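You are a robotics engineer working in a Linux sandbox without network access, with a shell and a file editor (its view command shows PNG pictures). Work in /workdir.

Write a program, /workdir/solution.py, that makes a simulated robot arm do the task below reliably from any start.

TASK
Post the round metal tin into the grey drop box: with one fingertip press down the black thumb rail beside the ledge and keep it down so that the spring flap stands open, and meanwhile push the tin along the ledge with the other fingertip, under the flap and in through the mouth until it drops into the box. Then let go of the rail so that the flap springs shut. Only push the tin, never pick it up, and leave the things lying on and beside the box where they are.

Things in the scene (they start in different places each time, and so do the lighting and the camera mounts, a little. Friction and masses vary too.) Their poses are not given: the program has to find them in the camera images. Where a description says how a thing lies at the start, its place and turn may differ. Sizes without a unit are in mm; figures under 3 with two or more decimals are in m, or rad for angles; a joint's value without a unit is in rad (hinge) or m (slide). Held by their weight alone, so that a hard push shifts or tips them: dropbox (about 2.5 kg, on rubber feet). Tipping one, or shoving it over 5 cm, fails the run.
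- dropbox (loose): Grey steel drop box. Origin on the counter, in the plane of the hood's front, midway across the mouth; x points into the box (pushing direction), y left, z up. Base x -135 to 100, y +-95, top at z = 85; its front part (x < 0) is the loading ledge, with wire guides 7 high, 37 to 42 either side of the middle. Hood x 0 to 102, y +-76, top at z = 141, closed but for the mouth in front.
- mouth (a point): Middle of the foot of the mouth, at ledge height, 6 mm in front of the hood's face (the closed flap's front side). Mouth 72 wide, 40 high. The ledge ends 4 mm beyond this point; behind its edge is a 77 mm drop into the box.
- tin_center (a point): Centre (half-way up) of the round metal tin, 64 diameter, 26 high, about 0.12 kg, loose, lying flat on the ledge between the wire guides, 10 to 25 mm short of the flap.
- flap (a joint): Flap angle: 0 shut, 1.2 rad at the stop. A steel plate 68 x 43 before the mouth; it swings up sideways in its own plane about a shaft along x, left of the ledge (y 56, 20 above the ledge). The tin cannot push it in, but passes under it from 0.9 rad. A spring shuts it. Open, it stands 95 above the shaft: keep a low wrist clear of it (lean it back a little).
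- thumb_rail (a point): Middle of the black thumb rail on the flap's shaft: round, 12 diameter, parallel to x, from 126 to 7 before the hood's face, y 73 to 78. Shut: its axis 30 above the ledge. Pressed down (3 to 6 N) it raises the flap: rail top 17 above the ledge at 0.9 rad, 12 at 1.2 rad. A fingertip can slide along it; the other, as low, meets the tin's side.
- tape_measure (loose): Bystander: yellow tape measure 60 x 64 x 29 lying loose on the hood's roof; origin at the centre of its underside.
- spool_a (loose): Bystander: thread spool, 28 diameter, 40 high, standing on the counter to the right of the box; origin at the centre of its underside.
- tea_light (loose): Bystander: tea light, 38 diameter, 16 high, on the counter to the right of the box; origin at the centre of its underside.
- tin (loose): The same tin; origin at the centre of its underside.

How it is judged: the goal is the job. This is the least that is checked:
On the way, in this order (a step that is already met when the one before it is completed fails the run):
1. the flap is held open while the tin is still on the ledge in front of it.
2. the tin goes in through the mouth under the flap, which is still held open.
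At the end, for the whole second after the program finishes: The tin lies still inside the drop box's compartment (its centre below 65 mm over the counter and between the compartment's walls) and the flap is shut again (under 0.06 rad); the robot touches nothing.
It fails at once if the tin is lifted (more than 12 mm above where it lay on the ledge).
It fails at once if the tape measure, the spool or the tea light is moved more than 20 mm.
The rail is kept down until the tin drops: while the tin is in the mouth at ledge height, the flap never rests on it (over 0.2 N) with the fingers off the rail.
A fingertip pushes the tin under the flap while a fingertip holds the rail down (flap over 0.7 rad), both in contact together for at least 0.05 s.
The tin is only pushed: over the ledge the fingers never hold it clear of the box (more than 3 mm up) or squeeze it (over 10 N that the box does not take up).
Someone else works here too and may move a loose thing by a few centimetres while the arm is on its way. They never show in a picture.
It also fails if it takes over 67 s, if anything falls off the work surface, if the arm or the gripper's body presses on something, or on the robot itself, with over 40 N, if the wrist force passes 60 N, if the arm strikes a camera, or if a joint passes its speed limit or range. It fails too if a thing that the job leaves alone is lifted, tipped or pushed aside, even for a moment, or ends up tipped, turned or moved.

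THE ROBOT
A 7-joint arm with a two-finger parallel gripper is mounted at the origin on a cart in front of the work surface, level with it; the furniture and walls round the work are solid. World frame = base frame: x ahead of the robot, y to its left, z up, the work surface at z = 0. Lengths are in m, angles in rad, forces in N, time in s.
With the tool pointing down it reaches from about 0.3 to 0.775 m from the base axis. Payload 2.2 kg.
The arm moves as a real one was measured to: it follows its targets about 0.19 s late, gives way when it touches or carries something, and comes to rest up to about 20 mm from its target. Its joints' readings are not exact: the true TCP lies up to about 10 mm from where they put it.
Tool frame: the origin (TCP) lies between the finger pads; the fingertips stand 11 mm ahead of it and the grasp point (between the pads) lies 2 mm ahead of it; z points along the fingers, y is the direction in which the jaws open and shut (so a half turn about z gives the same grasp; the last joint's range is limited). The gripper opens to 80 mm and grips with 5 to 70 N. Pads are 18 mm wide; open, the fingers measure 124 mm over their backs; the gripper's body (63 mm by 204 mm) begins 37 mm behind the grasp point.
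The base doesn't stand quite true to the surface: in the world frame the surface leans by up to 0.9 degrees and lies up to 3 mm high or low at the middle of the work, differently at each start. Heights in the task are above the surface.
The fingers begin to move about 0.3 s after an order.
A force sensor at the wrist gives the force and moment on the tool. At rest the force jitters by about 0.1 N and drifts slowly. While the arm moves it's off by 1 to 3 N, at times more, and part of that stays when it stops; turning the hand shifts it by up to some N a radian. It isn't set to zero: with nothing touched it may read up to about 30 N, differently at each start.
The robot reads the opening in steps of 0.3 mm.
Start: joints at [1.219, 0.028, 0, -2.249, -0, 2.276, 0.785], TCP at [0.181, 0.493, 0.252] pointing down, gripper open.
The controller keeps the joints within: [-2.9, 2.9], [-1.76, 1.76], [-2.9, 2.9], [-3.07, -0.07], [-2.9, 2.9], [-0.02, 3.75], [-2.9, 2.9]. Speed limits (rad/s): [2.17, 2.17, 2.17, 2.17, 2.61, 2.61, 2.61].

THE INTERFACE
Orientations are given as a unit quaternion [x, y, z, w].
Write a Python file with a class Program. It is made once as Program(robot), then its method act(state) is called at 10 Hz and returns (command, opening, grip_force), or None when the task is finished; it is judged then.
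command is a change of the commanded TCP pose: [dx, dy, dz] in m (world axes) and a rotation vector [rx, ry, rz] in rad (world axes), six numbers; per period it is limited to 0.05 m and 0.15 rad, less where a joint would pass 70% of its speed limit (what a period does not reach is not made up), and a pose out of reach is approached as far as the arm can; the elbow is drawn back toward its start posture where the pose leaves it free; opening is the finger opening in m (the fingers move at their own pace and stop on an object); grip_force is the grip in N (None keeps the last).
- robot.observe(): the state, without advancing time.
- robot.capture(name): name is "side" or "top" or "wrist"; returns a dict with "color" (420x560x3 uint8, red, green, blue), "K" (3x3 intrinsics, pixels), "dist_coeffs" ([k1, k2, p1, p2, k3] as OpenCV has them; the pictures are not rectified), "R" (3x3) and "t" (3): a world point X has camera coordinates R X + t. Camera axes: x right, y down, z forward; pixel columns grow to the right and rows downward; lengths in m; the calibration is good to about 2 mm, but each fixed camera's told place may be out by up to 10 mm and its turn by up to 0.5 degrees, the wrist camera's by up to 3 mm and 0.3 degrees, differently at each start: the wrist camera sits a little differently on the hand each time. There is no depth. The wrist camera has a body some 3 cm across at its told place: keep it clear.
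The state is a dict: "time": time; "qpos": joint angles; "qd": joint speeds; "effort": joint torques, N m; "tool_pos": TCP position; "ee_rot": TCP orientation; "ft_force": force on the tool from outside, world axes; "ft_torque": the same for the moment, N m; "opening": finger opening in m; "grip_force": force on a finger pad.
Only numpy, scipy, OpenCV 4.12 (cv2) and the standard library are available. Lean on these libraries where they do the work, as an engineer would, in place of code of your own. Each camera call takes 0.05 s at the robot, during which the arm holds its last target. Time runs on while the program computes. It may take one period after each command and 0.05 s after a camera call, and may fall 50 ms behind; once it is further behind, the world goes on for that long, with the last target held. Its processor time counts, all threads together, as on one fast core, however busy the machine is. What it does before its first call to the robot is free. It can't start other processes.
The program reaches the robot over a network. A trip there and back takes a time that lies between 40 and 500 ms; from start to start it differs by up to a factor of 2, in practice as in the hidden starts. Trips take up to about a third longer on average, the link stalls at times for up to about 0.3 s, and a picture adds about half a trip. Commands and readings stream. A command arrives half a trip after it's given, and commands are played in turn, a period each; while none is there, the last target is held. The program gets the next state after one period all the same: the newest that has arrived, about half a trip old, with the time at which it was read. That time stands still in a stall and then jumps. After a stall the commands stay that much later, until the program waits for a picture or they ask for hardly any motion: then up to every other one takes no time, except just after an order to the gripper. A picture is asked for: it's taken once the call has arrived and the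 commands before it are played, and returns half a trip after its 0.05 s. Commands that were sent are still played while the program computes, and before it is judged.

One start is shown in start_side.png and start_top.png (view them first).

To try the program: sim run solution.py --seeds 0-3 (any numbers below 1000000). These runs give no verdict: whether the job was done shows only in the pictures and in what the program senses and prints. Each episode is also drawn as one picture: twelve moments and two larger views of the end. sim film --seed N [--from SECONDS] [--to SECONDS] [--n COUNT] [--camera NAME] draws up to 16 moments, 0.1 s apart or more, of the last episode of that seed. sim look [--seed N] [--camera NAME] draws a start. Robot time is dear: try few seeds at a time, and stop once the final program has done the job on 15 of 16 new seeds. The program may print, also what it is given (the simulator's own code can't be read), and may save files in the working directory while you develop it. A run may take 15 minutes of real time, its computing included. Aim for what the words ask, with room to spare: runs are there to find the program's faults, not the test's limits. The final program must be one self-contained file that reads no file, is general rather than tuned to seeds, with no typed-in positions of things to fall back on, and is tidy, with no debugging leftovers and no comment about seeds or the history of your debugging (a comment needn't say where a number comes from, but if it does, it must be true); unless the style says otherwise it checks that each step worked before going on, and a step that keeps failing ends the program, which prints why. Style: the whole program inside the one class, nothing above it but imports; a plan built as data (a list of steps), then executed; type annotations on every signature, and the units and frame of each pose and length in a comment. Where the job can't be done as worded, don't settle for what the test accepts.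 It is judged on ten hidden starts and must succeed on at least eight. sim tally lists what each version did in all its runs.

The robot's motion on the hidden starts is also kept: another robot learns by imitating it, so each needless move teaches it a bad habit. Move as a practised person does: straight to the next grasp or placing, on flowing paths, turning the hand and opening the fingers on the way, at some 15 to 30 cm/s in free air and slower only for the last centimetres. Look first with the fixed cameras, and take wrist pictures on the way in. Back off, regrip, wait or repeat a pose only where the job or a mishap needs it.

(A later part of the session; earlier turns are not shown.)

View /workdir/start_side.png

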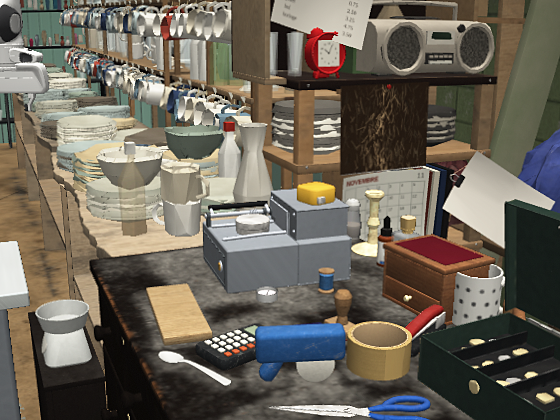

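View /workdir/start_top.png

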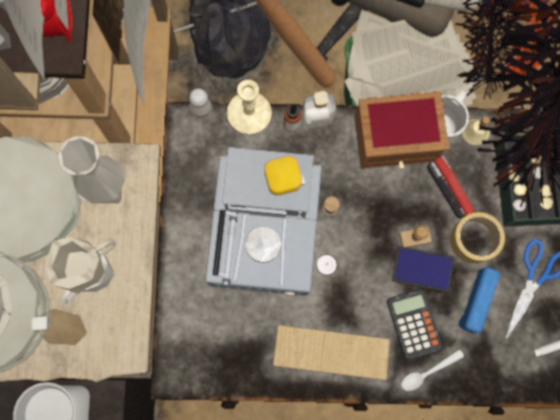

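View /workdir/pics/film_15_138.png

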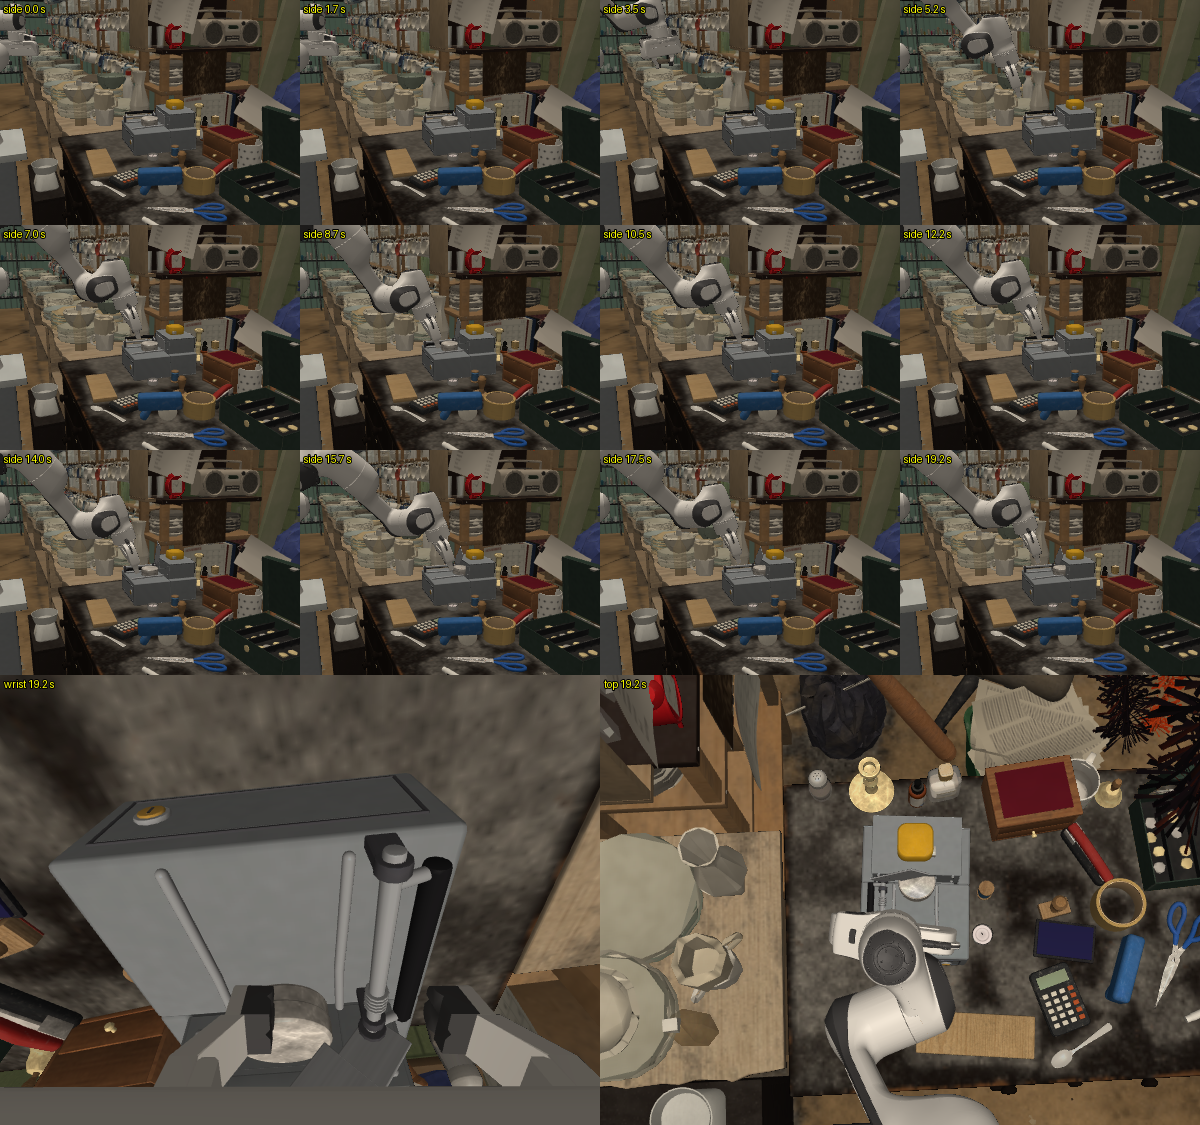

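```bash
cd /workdir; cat > kin.py <<'E'
import numpy as np,pickle
from scipy.spatial.transform import Rotation as Ro
np.set_printoptions(precision=2,suppress=True,linewidth=200,formatter={"float":lambda x:"%6.2f"%x})
DH=[(0,.333,0),(0,0,-np.pi/2),(0,.316,np.pi/2),(.0825,0,np.pi/2),(-.0825,.384,-np.pi/2),(0,0,np.pi/2),(.088,0,np.pi/2)]
Q0=np.array([1.219,0.028,0,-2.249,0,2.276,0.785]);LO=np.array([-2.9,-1.76,-2.9,-3.07,-2.9,-.02,-2.9]);HI=np.array([2.9,1.76,2.9,-.07,2.9,3.75,2.9]);VM=np.array([2.17]*4+[2.61]*3)
TZ=.2084
def fk(q):
    T=np.eye(4);Z=[];O=[]
    for (a,d,al),t in zip(DH,q):
        ca,sa,c,s=np.cos(al),np.sin(al),np.cos(t),np.sin(t)
        T=T@np.array([[c,-s,0,a],[s*ca,c*ca,-sa,-d*sa],[s*sa,c*sa,ca,d*ca],[0,0,0,1]]);Z.append(T[:3,2]);O.append(T[:3,3])
    c=np.sqrt(.5);T=T@np.array([[c,c,0,0],[-c,c,0,0],[0,0,1,TZ],[0,0,0,1]])
    Z=np.array(Z);return T,np.r_[np.cross(Z,T[:3,3]-np.array(O)).T,Z.T]
def step(q,p,R,w,it=3):
    for i in range(it):
        T,J=fk(q);e=np.r_[p-T[:3,3],Ro.from_matrix(R@T[:3,:3].T).as_rotvec()]
        Ji=J.T@np.linalg.inv(J@J.T+1e-5*np.eye(6));q=q+Ji@e
        if i==0: q=q+(np.eye(7)-Ji@J)@(w*(Q0-q))
        q=np.clip(q,LO+.02,HI-.02)
    return q
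def seq(f):
    d=pickle.load(open(f"data/{f}.pkl","rb"))
    if f[0]=="e": return [(s["qpos"],p,Ro.from_quat(q).as_matrix()) for s,p,q in d["log"]],None
    H=np.array([.008,.037,.011]);return [(l["state"]["qpos"],l["sent"]-Ro.from_quat(l["turn"]).apply(H),Ro.from_quat(l["turn"]).as_matrix()) for l in d["log"]],[p[3] for p in d["pics"] if p[3]]
if __name__=="__main__":
    s=pickle.load(open("data/r109.pkl","rb"))["log"][50]["state"];print(fk(s["qpos"])[0][:3,3]*1e3,s["tool_pos"]*1e3)
    for f in("e0","e1"):
        S,_=seq(f);print(f)
        for x in S[36::8]: print(x[0])
    for name,w in [("q3 %.2f"%a,a*np.eye(7)[2]) for a in(.05,.1,.15,.2)]+[("all %.2f"%a,a*np.ones(7)) for a in(.02,.05)]+[("q35 %.2f"%a,a*(np.eye(7)[2]+np.eye(7)[4])) for a in(.05,.1)]:
        print(name)
        for f in("r0","r109","r103","r138"):
            S,ks=seq(f);q=Q0;Q=[]
            for _,p,R in S: q=step(q,p,R,w);Q.append(q)
            print(f,*[np.r_[Q[k-1][[0,2,4]],S[k+1][0][[0,2,4]]] for k in ks[:3]])
E
python3 kin.py
```

```text
[486.69 -105.10 144.21] [486.62 -105.07 144.39]
e0
[  0.40   0.03  -0.72  -2.45  -0.05   2.78  -2.09]
[  0.16   0.15  -0.52  -2.36   0.10   2.80  -2.30]
[  0.03   0.15  -0.39  -2.35   0.06   2.80  -2.30]
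[ -0.10   0.28  -0.26  -2.32   0.09   2.90  -2.30]
[ -0.16   0.31  -0.20  -2.30   0.09   2.92  -2.30]
[ -0.19   0.31  -0.17  -2.29   0.06   2.92  -2.30]
[ -0.21   0.31  -0.15  -2.29   0.03   2.92  -2.27]
[ -0.23   0.31  -0.13  -2.29   0.00   2.92  -2.25]
[ -0.25   0.31  -0.11  -2.29  -0.01   2.92  -2.24]
[ -0.27   0.31  -0.11  -2.29  -0.01   2.92  -2.24]
[ -0.28   0.31  -0.10  -2.29  -0.02   2.92  -2.24]
[ -0.29   0.31  -0.09  -2.29  -0.02   2.92  -2.24]
[ -0.30   0.31  -0.08  -2.29  -0.03   2.92  -2.24]
[ -0.31   0.34  -0.07  -2.24  -0.03   2.92  -2.24]
[ -0.33   0.44  -0.06  -2.08  -0.03   2.87  -2.24]
e1
[  0.62  -0.24  -0.86  -2.67  -0.36   2.80  -2.13]
[  0.60  -0.11  -0.84  -2.61  -0.04   2.85  -2.51]
[  0.40  -0.09  -0.63  -2.61   0.03   2.85  -2.56]
[  0.18   0.09  -0.34  -2.57   0.42   2.96  -2.85]
[ -0.05   0.14  -0.11  -2.54   0.42   2.99  -2.86]
[ -0.10   0.14  -0.06  -2.54   0.39   2.99  -2.85]
[ -0.15   0.14  -0.02  -2.54   0.36   2.99  -2.83]
[ -0.18   0.14   0.02  -2.54   0.33   2.99  -2.80]
[ -0.22   0.14   0.05  -2.54   0.31   2.99  -2.80]
[ -0.24   0.14   0.06  -2.54   0.31   2.99  -2.80]
[ -0.26   0.14   0.07  -2.54   0.31   2.99  -2.80]
[ -0.28   0.14   0.09  -2.54   0.30   2.99  -2.80]
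[ -0.29   0.14   0.10  -2.54   0.30   2.99  -2.80]
[ -0.29   0.17   0.10  -2.51   0.26   2.99  -2.76]
[ -0.26   0.27   0.08  -2.36   0.19   2.98  -2.68]
q3 0.05
r0 [  0.48  -0.82   0.30   0.37  -0.72   0.16] [  0.18  -0.53   0.51   0.08  -0.43   0.32] [ -0.02  -0.32   0.44  -0.19  -0.17   0.14]
r109 [  0.67  -0.99  -0.65   0.51  -0.81  -0.55] [  0.49  -0.63   0.28   0.32  -0.52  -0.01] [  0.05  -0.21   0.34  -0.05  -0.16   0.01]
r103 [  0.85  -1.08  -0.36   0.62  -0.84  -0.25] [  0.16  -0.28   0.60   0.10  -0.24   0.51] [ -0.12  -0.02   0.43  -0.27   0.08   0.13]
r138 [  1.42  -1.92  -0.57   1.33  -1.75  -0.18] [  1.70  -2.16  -1.05   1.85  -2.31  -0.75] [  1.43  -1.76  -1.63   1.68  -2.15  -1.13]
q3 0.10
r0 [  0.25  -0.60   0.15   0.37  -0.72   0.16] [ -0.00  -0.36   0.28   0.08  -0.43   0.32] [ -0.19  -0.18   0.16  -0.19  -0.17   0.14]
r109 [  0.46  -0.77  -0.52   0.51  -0.81  -0.55] [  0.24  -0.45  -0.04   0.32  -0.52  -0.01] [ -0.09  -0.14  -0.04  -0.05  -0.16   0.01]
r103 [  0.60  -0.81  -0.20   0.62  -0.84  -0.25] [  0.11  -0.24   0.55   0.10  -0.24   0.51] [ -0.12  -0.02   0.43  -0.27   0.08   0.13]
r138 [  1.74  -2.19  -0.07   1.33  -1.75  -0.18] [  1.71  -2.17  -1.04   1.85  -2.31  -0.75] [  1.38  -1.57  -1.88   1.68  -2.15  -1.13]
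q3 0.15
r0 [  0.07  -0.43   0.07   0.37  -0.72   0.16] [ -0.14  -0.24   0.13   0.08  -0.43   0.32] [ -0.29  -0.10  -0.01  -0.19  -0.17   0.14]
r109 [  0.31  -0.60  -0.43   0.51  -0.81  -0.55] [  0.07  -0.31  -0.22   0.32  -0.52  -0.01] [ -0.19  -0.09  -0.31  -0.05  -0.16   0.01]
r103 [  0.41  -0.61  -0.13   0.62  -0.84  -0.25] [  0.03  -0.17   0.48   0.10  -0.24   0.51] [ -0.12  -0.02   0.42  -0.27   0.08   0.13]
r138 [  0.07  -0.46   0.51   1.33  -1.75  -0.18] [ -0.61   0.19   0.15   1.85  -2.31  -0.75] [ -0.66   0.22   0.12   1.68  -2.15  -1.13]
q3 0.20
r0 [ -0.05  -0.31   0.01   0.37  -0.72   0.16] [ -0.22  -0.16   0.02   0.08  -0.43   0.32] [ -0.34  -0.06  -0.10  -0.19  -0.17   0.14]
r109 [  0.19  -0.47  -0.38   0.51  -0.81  -0.55] [ -0.05  -0.21  -0.32   0.32  -0.52  -0.01] [ -0.27  -0.04  -0.49  -0.05  -0.16   0.01]
r103 [  0.28  -0.46  -0.08   0.62  -0.84  -0.25] [ -0.07  -0.09   0.38   0.10  -0.24   0.51] [ -0.12  -0.01   0.42  -0.27   0.08   0.13]
r138 [ -0.07  -0.33   0.46   1.33  -1.75  -0.18] [ -0.61   0.19   0.16   1.85  -2.31  -0.75] [ -0.66   0.21   0.12   1.68  -2.15  -1.13]
all 0.02
r0 [  1.68  -2.09  -0.71   0.37  -0.72   0.16] [  1.84  -2.25  -1.08   0.08  -0.43   0.32] [  1.70  -2.09  -1.43  -0.19  -0.17   0.14]
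r109 [  0.91  -1.25  -0.87   0.51  -0.81  -0.55] [  1.89  -2.24  -1.09   0.32  -0.52  -0.01] [  1.75  -2.04  -1.60  -0.05  -0.16   0.01]
r103 [  1.12  -1.40  -0.72   0.62  -0.84  -0.25] [  1.87  -2.21  -1.06   0.10  -0.24   0.51] [  1.62  -1.94  -1.52  -0.27   0.08   0.13]
r138 [  1.30  -1.79  -0.97   1.33  -1.75  -0.18] [  1.61  -2.05  -1.20   1.85  -2.31  -0.75] [  1.55  -1.99  -1.34   1.68  -2.15  -1.13]
all 0.05
r0 [  1.56  -1.97  -0.86   0.37  -0.72   0.16] [  1.70  -2.08  -1.25   0.08  -0.43   0.32] [  1.64  -2.01  -1.50  -0.19  -0.17   0.14]
r109 [  0.90  -1.24  -0.87   0.51  -0.81  -0.55] [  1.76  -2.11  -1.19   0.32  -0.52  -0.01] [  1.72  -2.01  -1.62  -0.05  -0.16   0.01]
r103 [  1.13  -1.41  -0.74   0.62  -0.84  -0.25] [  1.72  -2.06  -1.23   0.10  -0.24   0.51] [  1.61  -1.92  -1.54  -0.27   0.08   0.13]
r138 [  1.29  -1.77  -1.01   1.33  -1.75  -0.18] [  1.57  -1.99  -1.28   1.85  -2.31  -0.75] [  1.53  -1.96  -1.38   1.68  -2.15  -1.13]
q35 0.05
r0 [  0.39  -0.73   0.24   0.37  -0.72   0.16] [  0.10  -0.45   0.40   0.08  -0.43   0.32] [ -0.18  -0.19   0.18  -0.19  -0.17   0.14]
r109 [  0.52  -0.83  -0.55   0.51  -0.81  -0.55] [  0.36  -0.54   0.10   0.32  -0.52  -0.01] [ -0.06  -0.16   0.03  -0.05  -0.16   0.01]
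r103 [  0.70  -0.91  -0.25   0.62  -0.84  -0.25] [  0.13  -0.25   0.57   0.10  -0.24   0.51] [ -0.28   0.09   0.14  -0.27   0.08   0.13]
r138 [  1.60  -2.06  -0.23   1.33  -1.75  -0.18] [  1.89  -2.38  -0.75   1.85  -2.31  -0.75] [  1.67  -2.15  -1.14   1.68  -2.15  -1.13]
q35 0.10
r0 [  0.13  -0.49   0.09   0.37  -0.72   0.16] [ -0.10  -0.27   0.17   0.08  -0.43   0.32] [ -0.28  -0.11   0.00  -0.19  -0.17   0.14]
r109 [  0.26  -0.54  -0.41   0.51  -0.81  -0.55] [  0.10  -0.34  -0.18   0.32  -0.52  -0.01] [ -0.08  -0.15  -0.02  -0.05  -0.16   0.01]
r103 [  0.40  -0.59  -0.12   0.62  -0.84  -0.25] [  0.03  -0.17   0.48   0.10  -0.24   0.51] [ -0.32   0.12   0.06  -0.27   0.08   0.13]
r138 [  0.07  -0.46   0.51   1.33  -1.75  -0.18] [ -0.62   0.20   0.14   1.85  -2.31  -0.75] [ -0.67   0.22   0.11   1.68  -2.15  -1.13]
```

```bash
cd /workdir; cat > pathsim.py <<'E'
from kin import *
import itertools,sys
from multiprocessing import Pool
H=np.array([.008,.037,.011])
BOX=[(x,y,yaw) for x,y in[(.53,-.17),(.56,-.14),(.56,-.28),(.60,-.26),(.60,-.32),(.64,-.17),(.65,-.31)] for yaw in(0,-10,-20,-34) if abs(yaw-np.degrees(np.arctan2(y+.035,x-.1)))<23]
def pace(L,v,sw):
    c=max(L/v,sw/.7,.1);p=np.convolve(np.ones(int(np.ceil(c/.1))),np.hanning(8)[1:-1]);return p.cumsum()/p.sum()
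def run(box,bow,lean,look,lp,skew,g):
    x,y,yaw=box;B=Ro.from_euler("z",yaw,degrees=True);W=lambda p:B.apply(p)+[x,y,.085]
    T,_=fk(Q0);R0=Ro.from_matrix(T[:3,:3]);p0=T[:3,3]+R0.apply(H);q=Q0;Q=[q];w=g*np.array([0,0,1,0,1,0,0])
    az=np.degrees(np.arctan2(*W([-.1,.037,0])[1::-1]));sk=-np.clip(yaw-az-skew[0],0,skew[1])
    Rd=B*Ro.from_euler("z",sk,degrees=True)*Ro.from_euler("y",180,degrees=True);ks=[];err=0
    for n,(pl,v) in enumerate([(look,.28),((-.105,.073,.048),.15),((-.105,.073,.005),.05),((-.04,.073,.005),.06)]):
        p1=W(pl);mid=(p0+p1)/2
        bend=mid+[0,0,.1]+bow*np.r_[mid[:2]/np.linalg.norm(mid[:2]),0] if n==0 else np.r_[p1[:2],p0[2]]
        u=np.linspace(0,1,50)[:,None];P=(1-u)**2*p0+2*u*(1-u)*bend+u*u*p1;L=np.r_[0,np.linalg.norm(np.diff(P,axis=0),axis=1).cumsum()]
        sw=(Rd*R0.inv()).as_rotvec() if n==0 else np.zeros(3)
        S=pace(L[-1],v,np.linalg.norm(sw))
        for s in S:
            p=np.array([np.interp(s*L[-1],L,a) for a in P.T])
            le=lean[0]*s**lp if n==0 else lean[0]+(lean[1]-lean[0])*(s if n==1 else 1)
            R=(Ro.from_rotvec(s*sw)*R0 if n==0 else Rd)*Ro.from_euler("y",-le,degrees=True)
            q=step(q,p-R.apply(H),R.as_matrix(),w);Q.append(q)
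        ks.append(len(Q)-1);p0=p1
    Q=np.array(Q);V=abs(np.diff(Q,axis=0))/.1/VM
    return [abs(Q[:,2]).max(),V.max(),-Q[:,6].min(),abs(Q[ks[1],2]),abs(Q[ks[2],4]-Q[ks[1],4]),abs(Q[ks[2],0]-Q[ks[1],0]),ks[0]/10]
def ev(a):
    r=np.array([run(b,*a,g) for b in BOX for g in(.05,)]);return a,r.max(0),(r[:,0]>1.3).sum()
if __name__=="__main__":
    A=list(itertools.product((-.08,0,.15,.25,.33),((20,20),(15,15),(10,18)),((-.135,.073,.105),(-.11,.073,.08)),(1,3),((8,5),)))
    print(len(BOX),"maxq3 speed -q7 q3hover dq5 dq1 T")
    for a,m,f in Pool(4).imap(ev,A): print(a,m,f)
E
OMP_NUM_THREADS=1 python3 pathsim.py
```

```text
24 maxq3 speed -q7 q3hover dq5 dq1 T
(-0.08, (20, 20), (-0.135, 0.073, 0.105), 1, (8, 5)) [  2.88   3.04   2.88   2.36   0.92   0.88   3.30] 9
(-0.08, (20, 20), (-0.135, 0.073, 0.105), 3, (8, 5)) [  2.88   3.62   2.88   2.37   0.62   1.14   3.30] 7
(-0.08, (20, 20), (-0.11, 0.073, 0.08), 1, (8, 5)) [  2.88   3.21   2.88   2.35   0.44   1.13   3.40] 5
(-0.08, (20, 20), (-0.11, 0.073, 0.08), 3, (8, 5)) [  2.88   2.53   2.88   2.37   0.43   1.16   3.40] 3
(-0.08, (15, 15), (-0.135, 0.073, 0.105), 1, (8, 5)) [  2.52   2.02   2.88   2.23   0.72   0.87   3.30] 5
(-0.08, (15, 15), (-0.135, 0.073, 0.105), 3, (8, 5)) [  2.52   1.71   2.88   2.23   0.70   0.86   3.30] 5
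(-0.08, (15, 15), (-0.11, 0.073, 0.08), 1, (8, 5)) [  2.52   2.21   2.88   2.19   0.69   0.84   3.40] 3
(-0.08, (15, 15), (-0.11, 0.073, 0.08), 3, (8, 5)) [  2.29   2.41   2.88   2.16   0.37   1.43   3.40] 3
(-0.08, (10, 18), (-0.135, 0.073, 0.105), 1, (8, 5)) [  2.84   2.01   2.88   2.24   0.42   1.14   3.30] 6
(-0.08, (10, 18), (-0.135, 0.073, 0.105), 3, (8, 5)) [  2.84   2.17   2.88   2.24   0.42   1.13   3.30] 6
(-0.08, (10, 18), (-0.11, 0.073, 0.08), 1, (8, 5)) [  2.84   2.34   2.88   2.12   0.36   1.08   3.40] 3
(-0.08, (10, 18), (-0.11, 0.073, 0.08), 3, (8, 5)) [  1.49   2.77   2.88   0.89   0.34   1.44   3.40] 2
(0, (20, 20), (-0.135, 0.073, 0.105), 1, (8, 5)) [  2.88   2.55   2.88   2.39   0.42   1.08   3.30] 4
(0, (20, 20), (-0.135, 0.073, 0.105), 3, (8, 5)) [  2.88   2.57   2.88   2.39   0.42   1.12   3.30] 3
(0, (20, 20), (-0.11, 0.073, 0.08), 1, (8, 5)) [  2.88   3.32   2.88   1.76   0.34   1.14   3.40] 2
(0, (20, 20), (-0.11, 0.073, 0.08), 3, (8, 5)) [  2.88   2.10   2.88   1.76   0.34   1.13   3.40] 2
(0, (15, 15), (-0.135, 0.073, 0.105), 1, (8, 5)) [  2.35   2.98   2.88   2.24   0.42   1.41   3.30] 2
(0, (15, 15), (-0.135, 0.073, 0.105), 3, (8, 5)) [  1.36   1.93   2.88   1.11   0.26   1.38   3.30] 1
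(0, (15, 15), (-0.11, 0.073, 0.08), 1, (8, 5)) [  1.30   1.85   2.88   1.11   0.26   1.37   3.40] 1
(0, (15, 15), (-0.11, 0.073, 0.08), 3, (8, 5)) [  1.24   1.54   2.88   1.07   0.27   1.33   3.40] 0
(0, (10, 18), (-0.135, 0.073, 0.105), 1, (8, 5)) [  1.40   1.63   2.88   0.98   0.37   1.54   3.30] 3
(0, (10, 18), (-0.135, 0.073, 0.105), 3, (8, 5)) [  1.35   1.56   2.88   0.98   0.37   1.54   3.30] 2
(0, (10, 18), (-0.11, 0.073, 0.08), 1, (8, 5)) [  1.23   1.39   2.88   0.90   0.34   1.45   3.40] 0
(0, (10, 18), (-0.11, 0.073, 0.08), 3, (8, 5)) [  1.20   1.23   2.88   0.88   0.34   1.43   3.40] 0
(0.15, (20, 20), (-0.135, 0.073, 0.105), 1, (8, 5)) [  2.88   1.77   2.88   1.77   0.36   1.11   3.40] 1
(0.15, (20, 20), (-0.135, 0.073, 0.105), 3, (8, 5)) [  2.88   1.66   2.88   1.78   0.35   1.09   3.40] 1
(0.15, (20, 20), (-0.11, 0.073, 0.08), 1, (8, 5)) [  2.88   1.46   2.88   1.77   0.33   1.08   3.50] 1
(0.15, (20, 20), (-0.11, 0.073, 0.08), 3, (8, 5)) [  2.88   1.54   2.88   1.78   0.32   1.06   3.50] 1
(0.15, (15, 15), (-0.135, 0.073, 0.105), 1, (8, 5)) [  1.10   0.95   2.88   0.96   0.29   1.21   3.40] 0
(0.15, (15, 15), (-0.135, 0.073, 0.105), 3, (8, 5)) [  1.06   0.84   2.88   0.92   0.30   1.17   3.40] 0
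(0.15, (15, 15), (-0.11, 0.073, 0.08), 1, (8, 5)) [  0.98   1.01   2.88   0.91   0.30   1.16   3.50] 0
(0.15, (15, 15), (-0.11, 0.073, 0.08), 3, (8, 5)) [  0.93   0.89   2.88   0.86   0.31   1.11   3.50] 0
(0.15, (10, 18), (-0.135, 0.073, 0.105), 1, (8, 5)) [  1.05   1.15   2.88   0.85   0.33   1.40   3.40] 0
(0.15, (10, 18), (-0.135, 0.073, 0.105), 3, (8, 5)) [  1.03   1.11   2.88   0.83   0.32   1.38   3.40] 0
(0.15, (10, 18), (-0.11, 0.073, 0.08), 1, (8, 5)) [  0.92   0.96   2.88   0.74   0.31   1.28   3.50] 0
(0.15, (10, 18), (-0.11, 0.073, 0.08), 3, (8, 5)) [  0.90   0.95   2.88   0.72   0.30   1.26   3.50] 0
(0.25, (20, 20), (-0.135, 0.073, 0.105), 1, (8, 5)) [  2.88   1.76   2.88   1.78   0.35   1.08   3.50] 1
(0.25, (20, 20), (-0.135, 0.073, 0.105), 3, (8, 5)) [  2.88   2.03   2.88   1.78   0.34   1.05   3.50] 1
(0.25, (20, 20), (-0.11, 0.073, 0.08), 1, (8, 5)) [  2.88   1.64   2.88   1.78   0.31   1.04   3.60] 1
(0.25, (20, 20), (-0.11, 0.073, 0.08), 3, (8, 5)) [  2.88   1.88   2.88   1.78   0.30   1.00   3.60] 1
(0.25, (15, 15), (-0.135, 0.073, 0.105), 1, (8, 5)) [  0.94   0.77   2.88   0.86   0.31   1.11   3.50] 0
(0.25, (15, 15), (-0.135, 0.073, 0.105), 3, (8, 5)) [  0.89   0.69   2.88   0.81   0.32   1.06   3.50] 0
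(0.25, (15, 15), (-0.11, 0.073, 0.08), 1, (8, 5)) [  0.87   0.84   2.88   0.79   0.32   1.04   3.60] 0
(0.25, (15, 15), (-0.11, 0.073, 0.08), 3, (8, 5)) [  0.82   0.74   2.88   0.73   0.33   0.98   3.60] 0
(0.25, (10, 18), (-0.135, 0.073, 0.105), 1, (8, 5)) [  0.88   0.97   2.88   0.75   0.31   1.30   3.50] 0
(0.25, (10, 18), (-0.135, 0.073, 0.105), 3, (8, 5)) [  0.85   0.96   2.88   0.73   0.31   1.27   3.50] 0
(0.25, (10, 18), (-0.11, 0.073, 0.08), 1, (8, 5)) [  0.81   0.91   2.88   0.63   0.29   1.17   3.60] 0
(0.25, (10, 18), (-0.11, 0.073, 0.08), 3, (8, 5)) [  0.78   0.90   2.88   0.61   0.29   1.15   3.60] 0
(0.33, (20, 20), (-0.135, 0.073, 0.105), 1, (8, 5)) [  2.88   1.99   2.88   1.78   0.34   1.05   3.60] 1
(0.33, (20, 20), (-0.135, 0.073, 0.105), 3, (8, 5)) [  2.88   2.37   2.88   1.78   0.32   1.01   3.60] 1
(0.33, (20, 20), (-0.11, 0.073, 0.08), 1, (8, 5)) [  2.88   1.87   2.88   1.78   0.30   1.00   3.70] 1
(0.33, (20, 20), (-0.11, 0.073, 0.08), 3, (8, 5)) [  1.13   1.40   2.88   0.74   0.58   1.44   3.70] 0
(0.33, (15, 15), (-0.135, 0.073, 0.105), 1, (8, 5)) [  0.84   0.68   2.88   0.79   0.32   1.04   3.60] 0
(0.33, (15, 15), (-0.135, 0.073, 0.105), 3, (8, 5)) [  0.79   0.62   2.88   0.73   0.33   0.98   3.60] 0
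(0.33, (15, 15), (-0.11, 0.073, 0.08), 1, (8, 5)) [  0.79   0.75   2.88   0.70   0.33   0.95   3.70] 0
(0.33, (15, 15), (-0.11, 0.073, 0.08), 3, (8, 5)) [  0.74   0.67   2.88   0.64   0.34   0.89   3.70] 0
(0.33, (10, 18), (-0.135, 0.073, 0.105), 1, (8, 5)) [  0.79   0.93   2.88   0.68   0.30   1.22   3.60] 0
(0.33, (10, 18), (-0.135, 0.073, 0.105), 3, (8, 5)) [  0.75   0.91   2.88   0.65   0.29   1.19   3.60] 0
(0.33, (10, 18), (-0.11, 0.073, 0.08), 1, (8, 5)) [  0.71   0.89   2.88   0.55   0.28   1.09   3.70] 0
(0.33, (10, 18), (-0.11, 0.073, 0.08), 3, (8, 5)) [  0.68   0.88   2.88   0.52   0.28   1.06   3.70] 0
```

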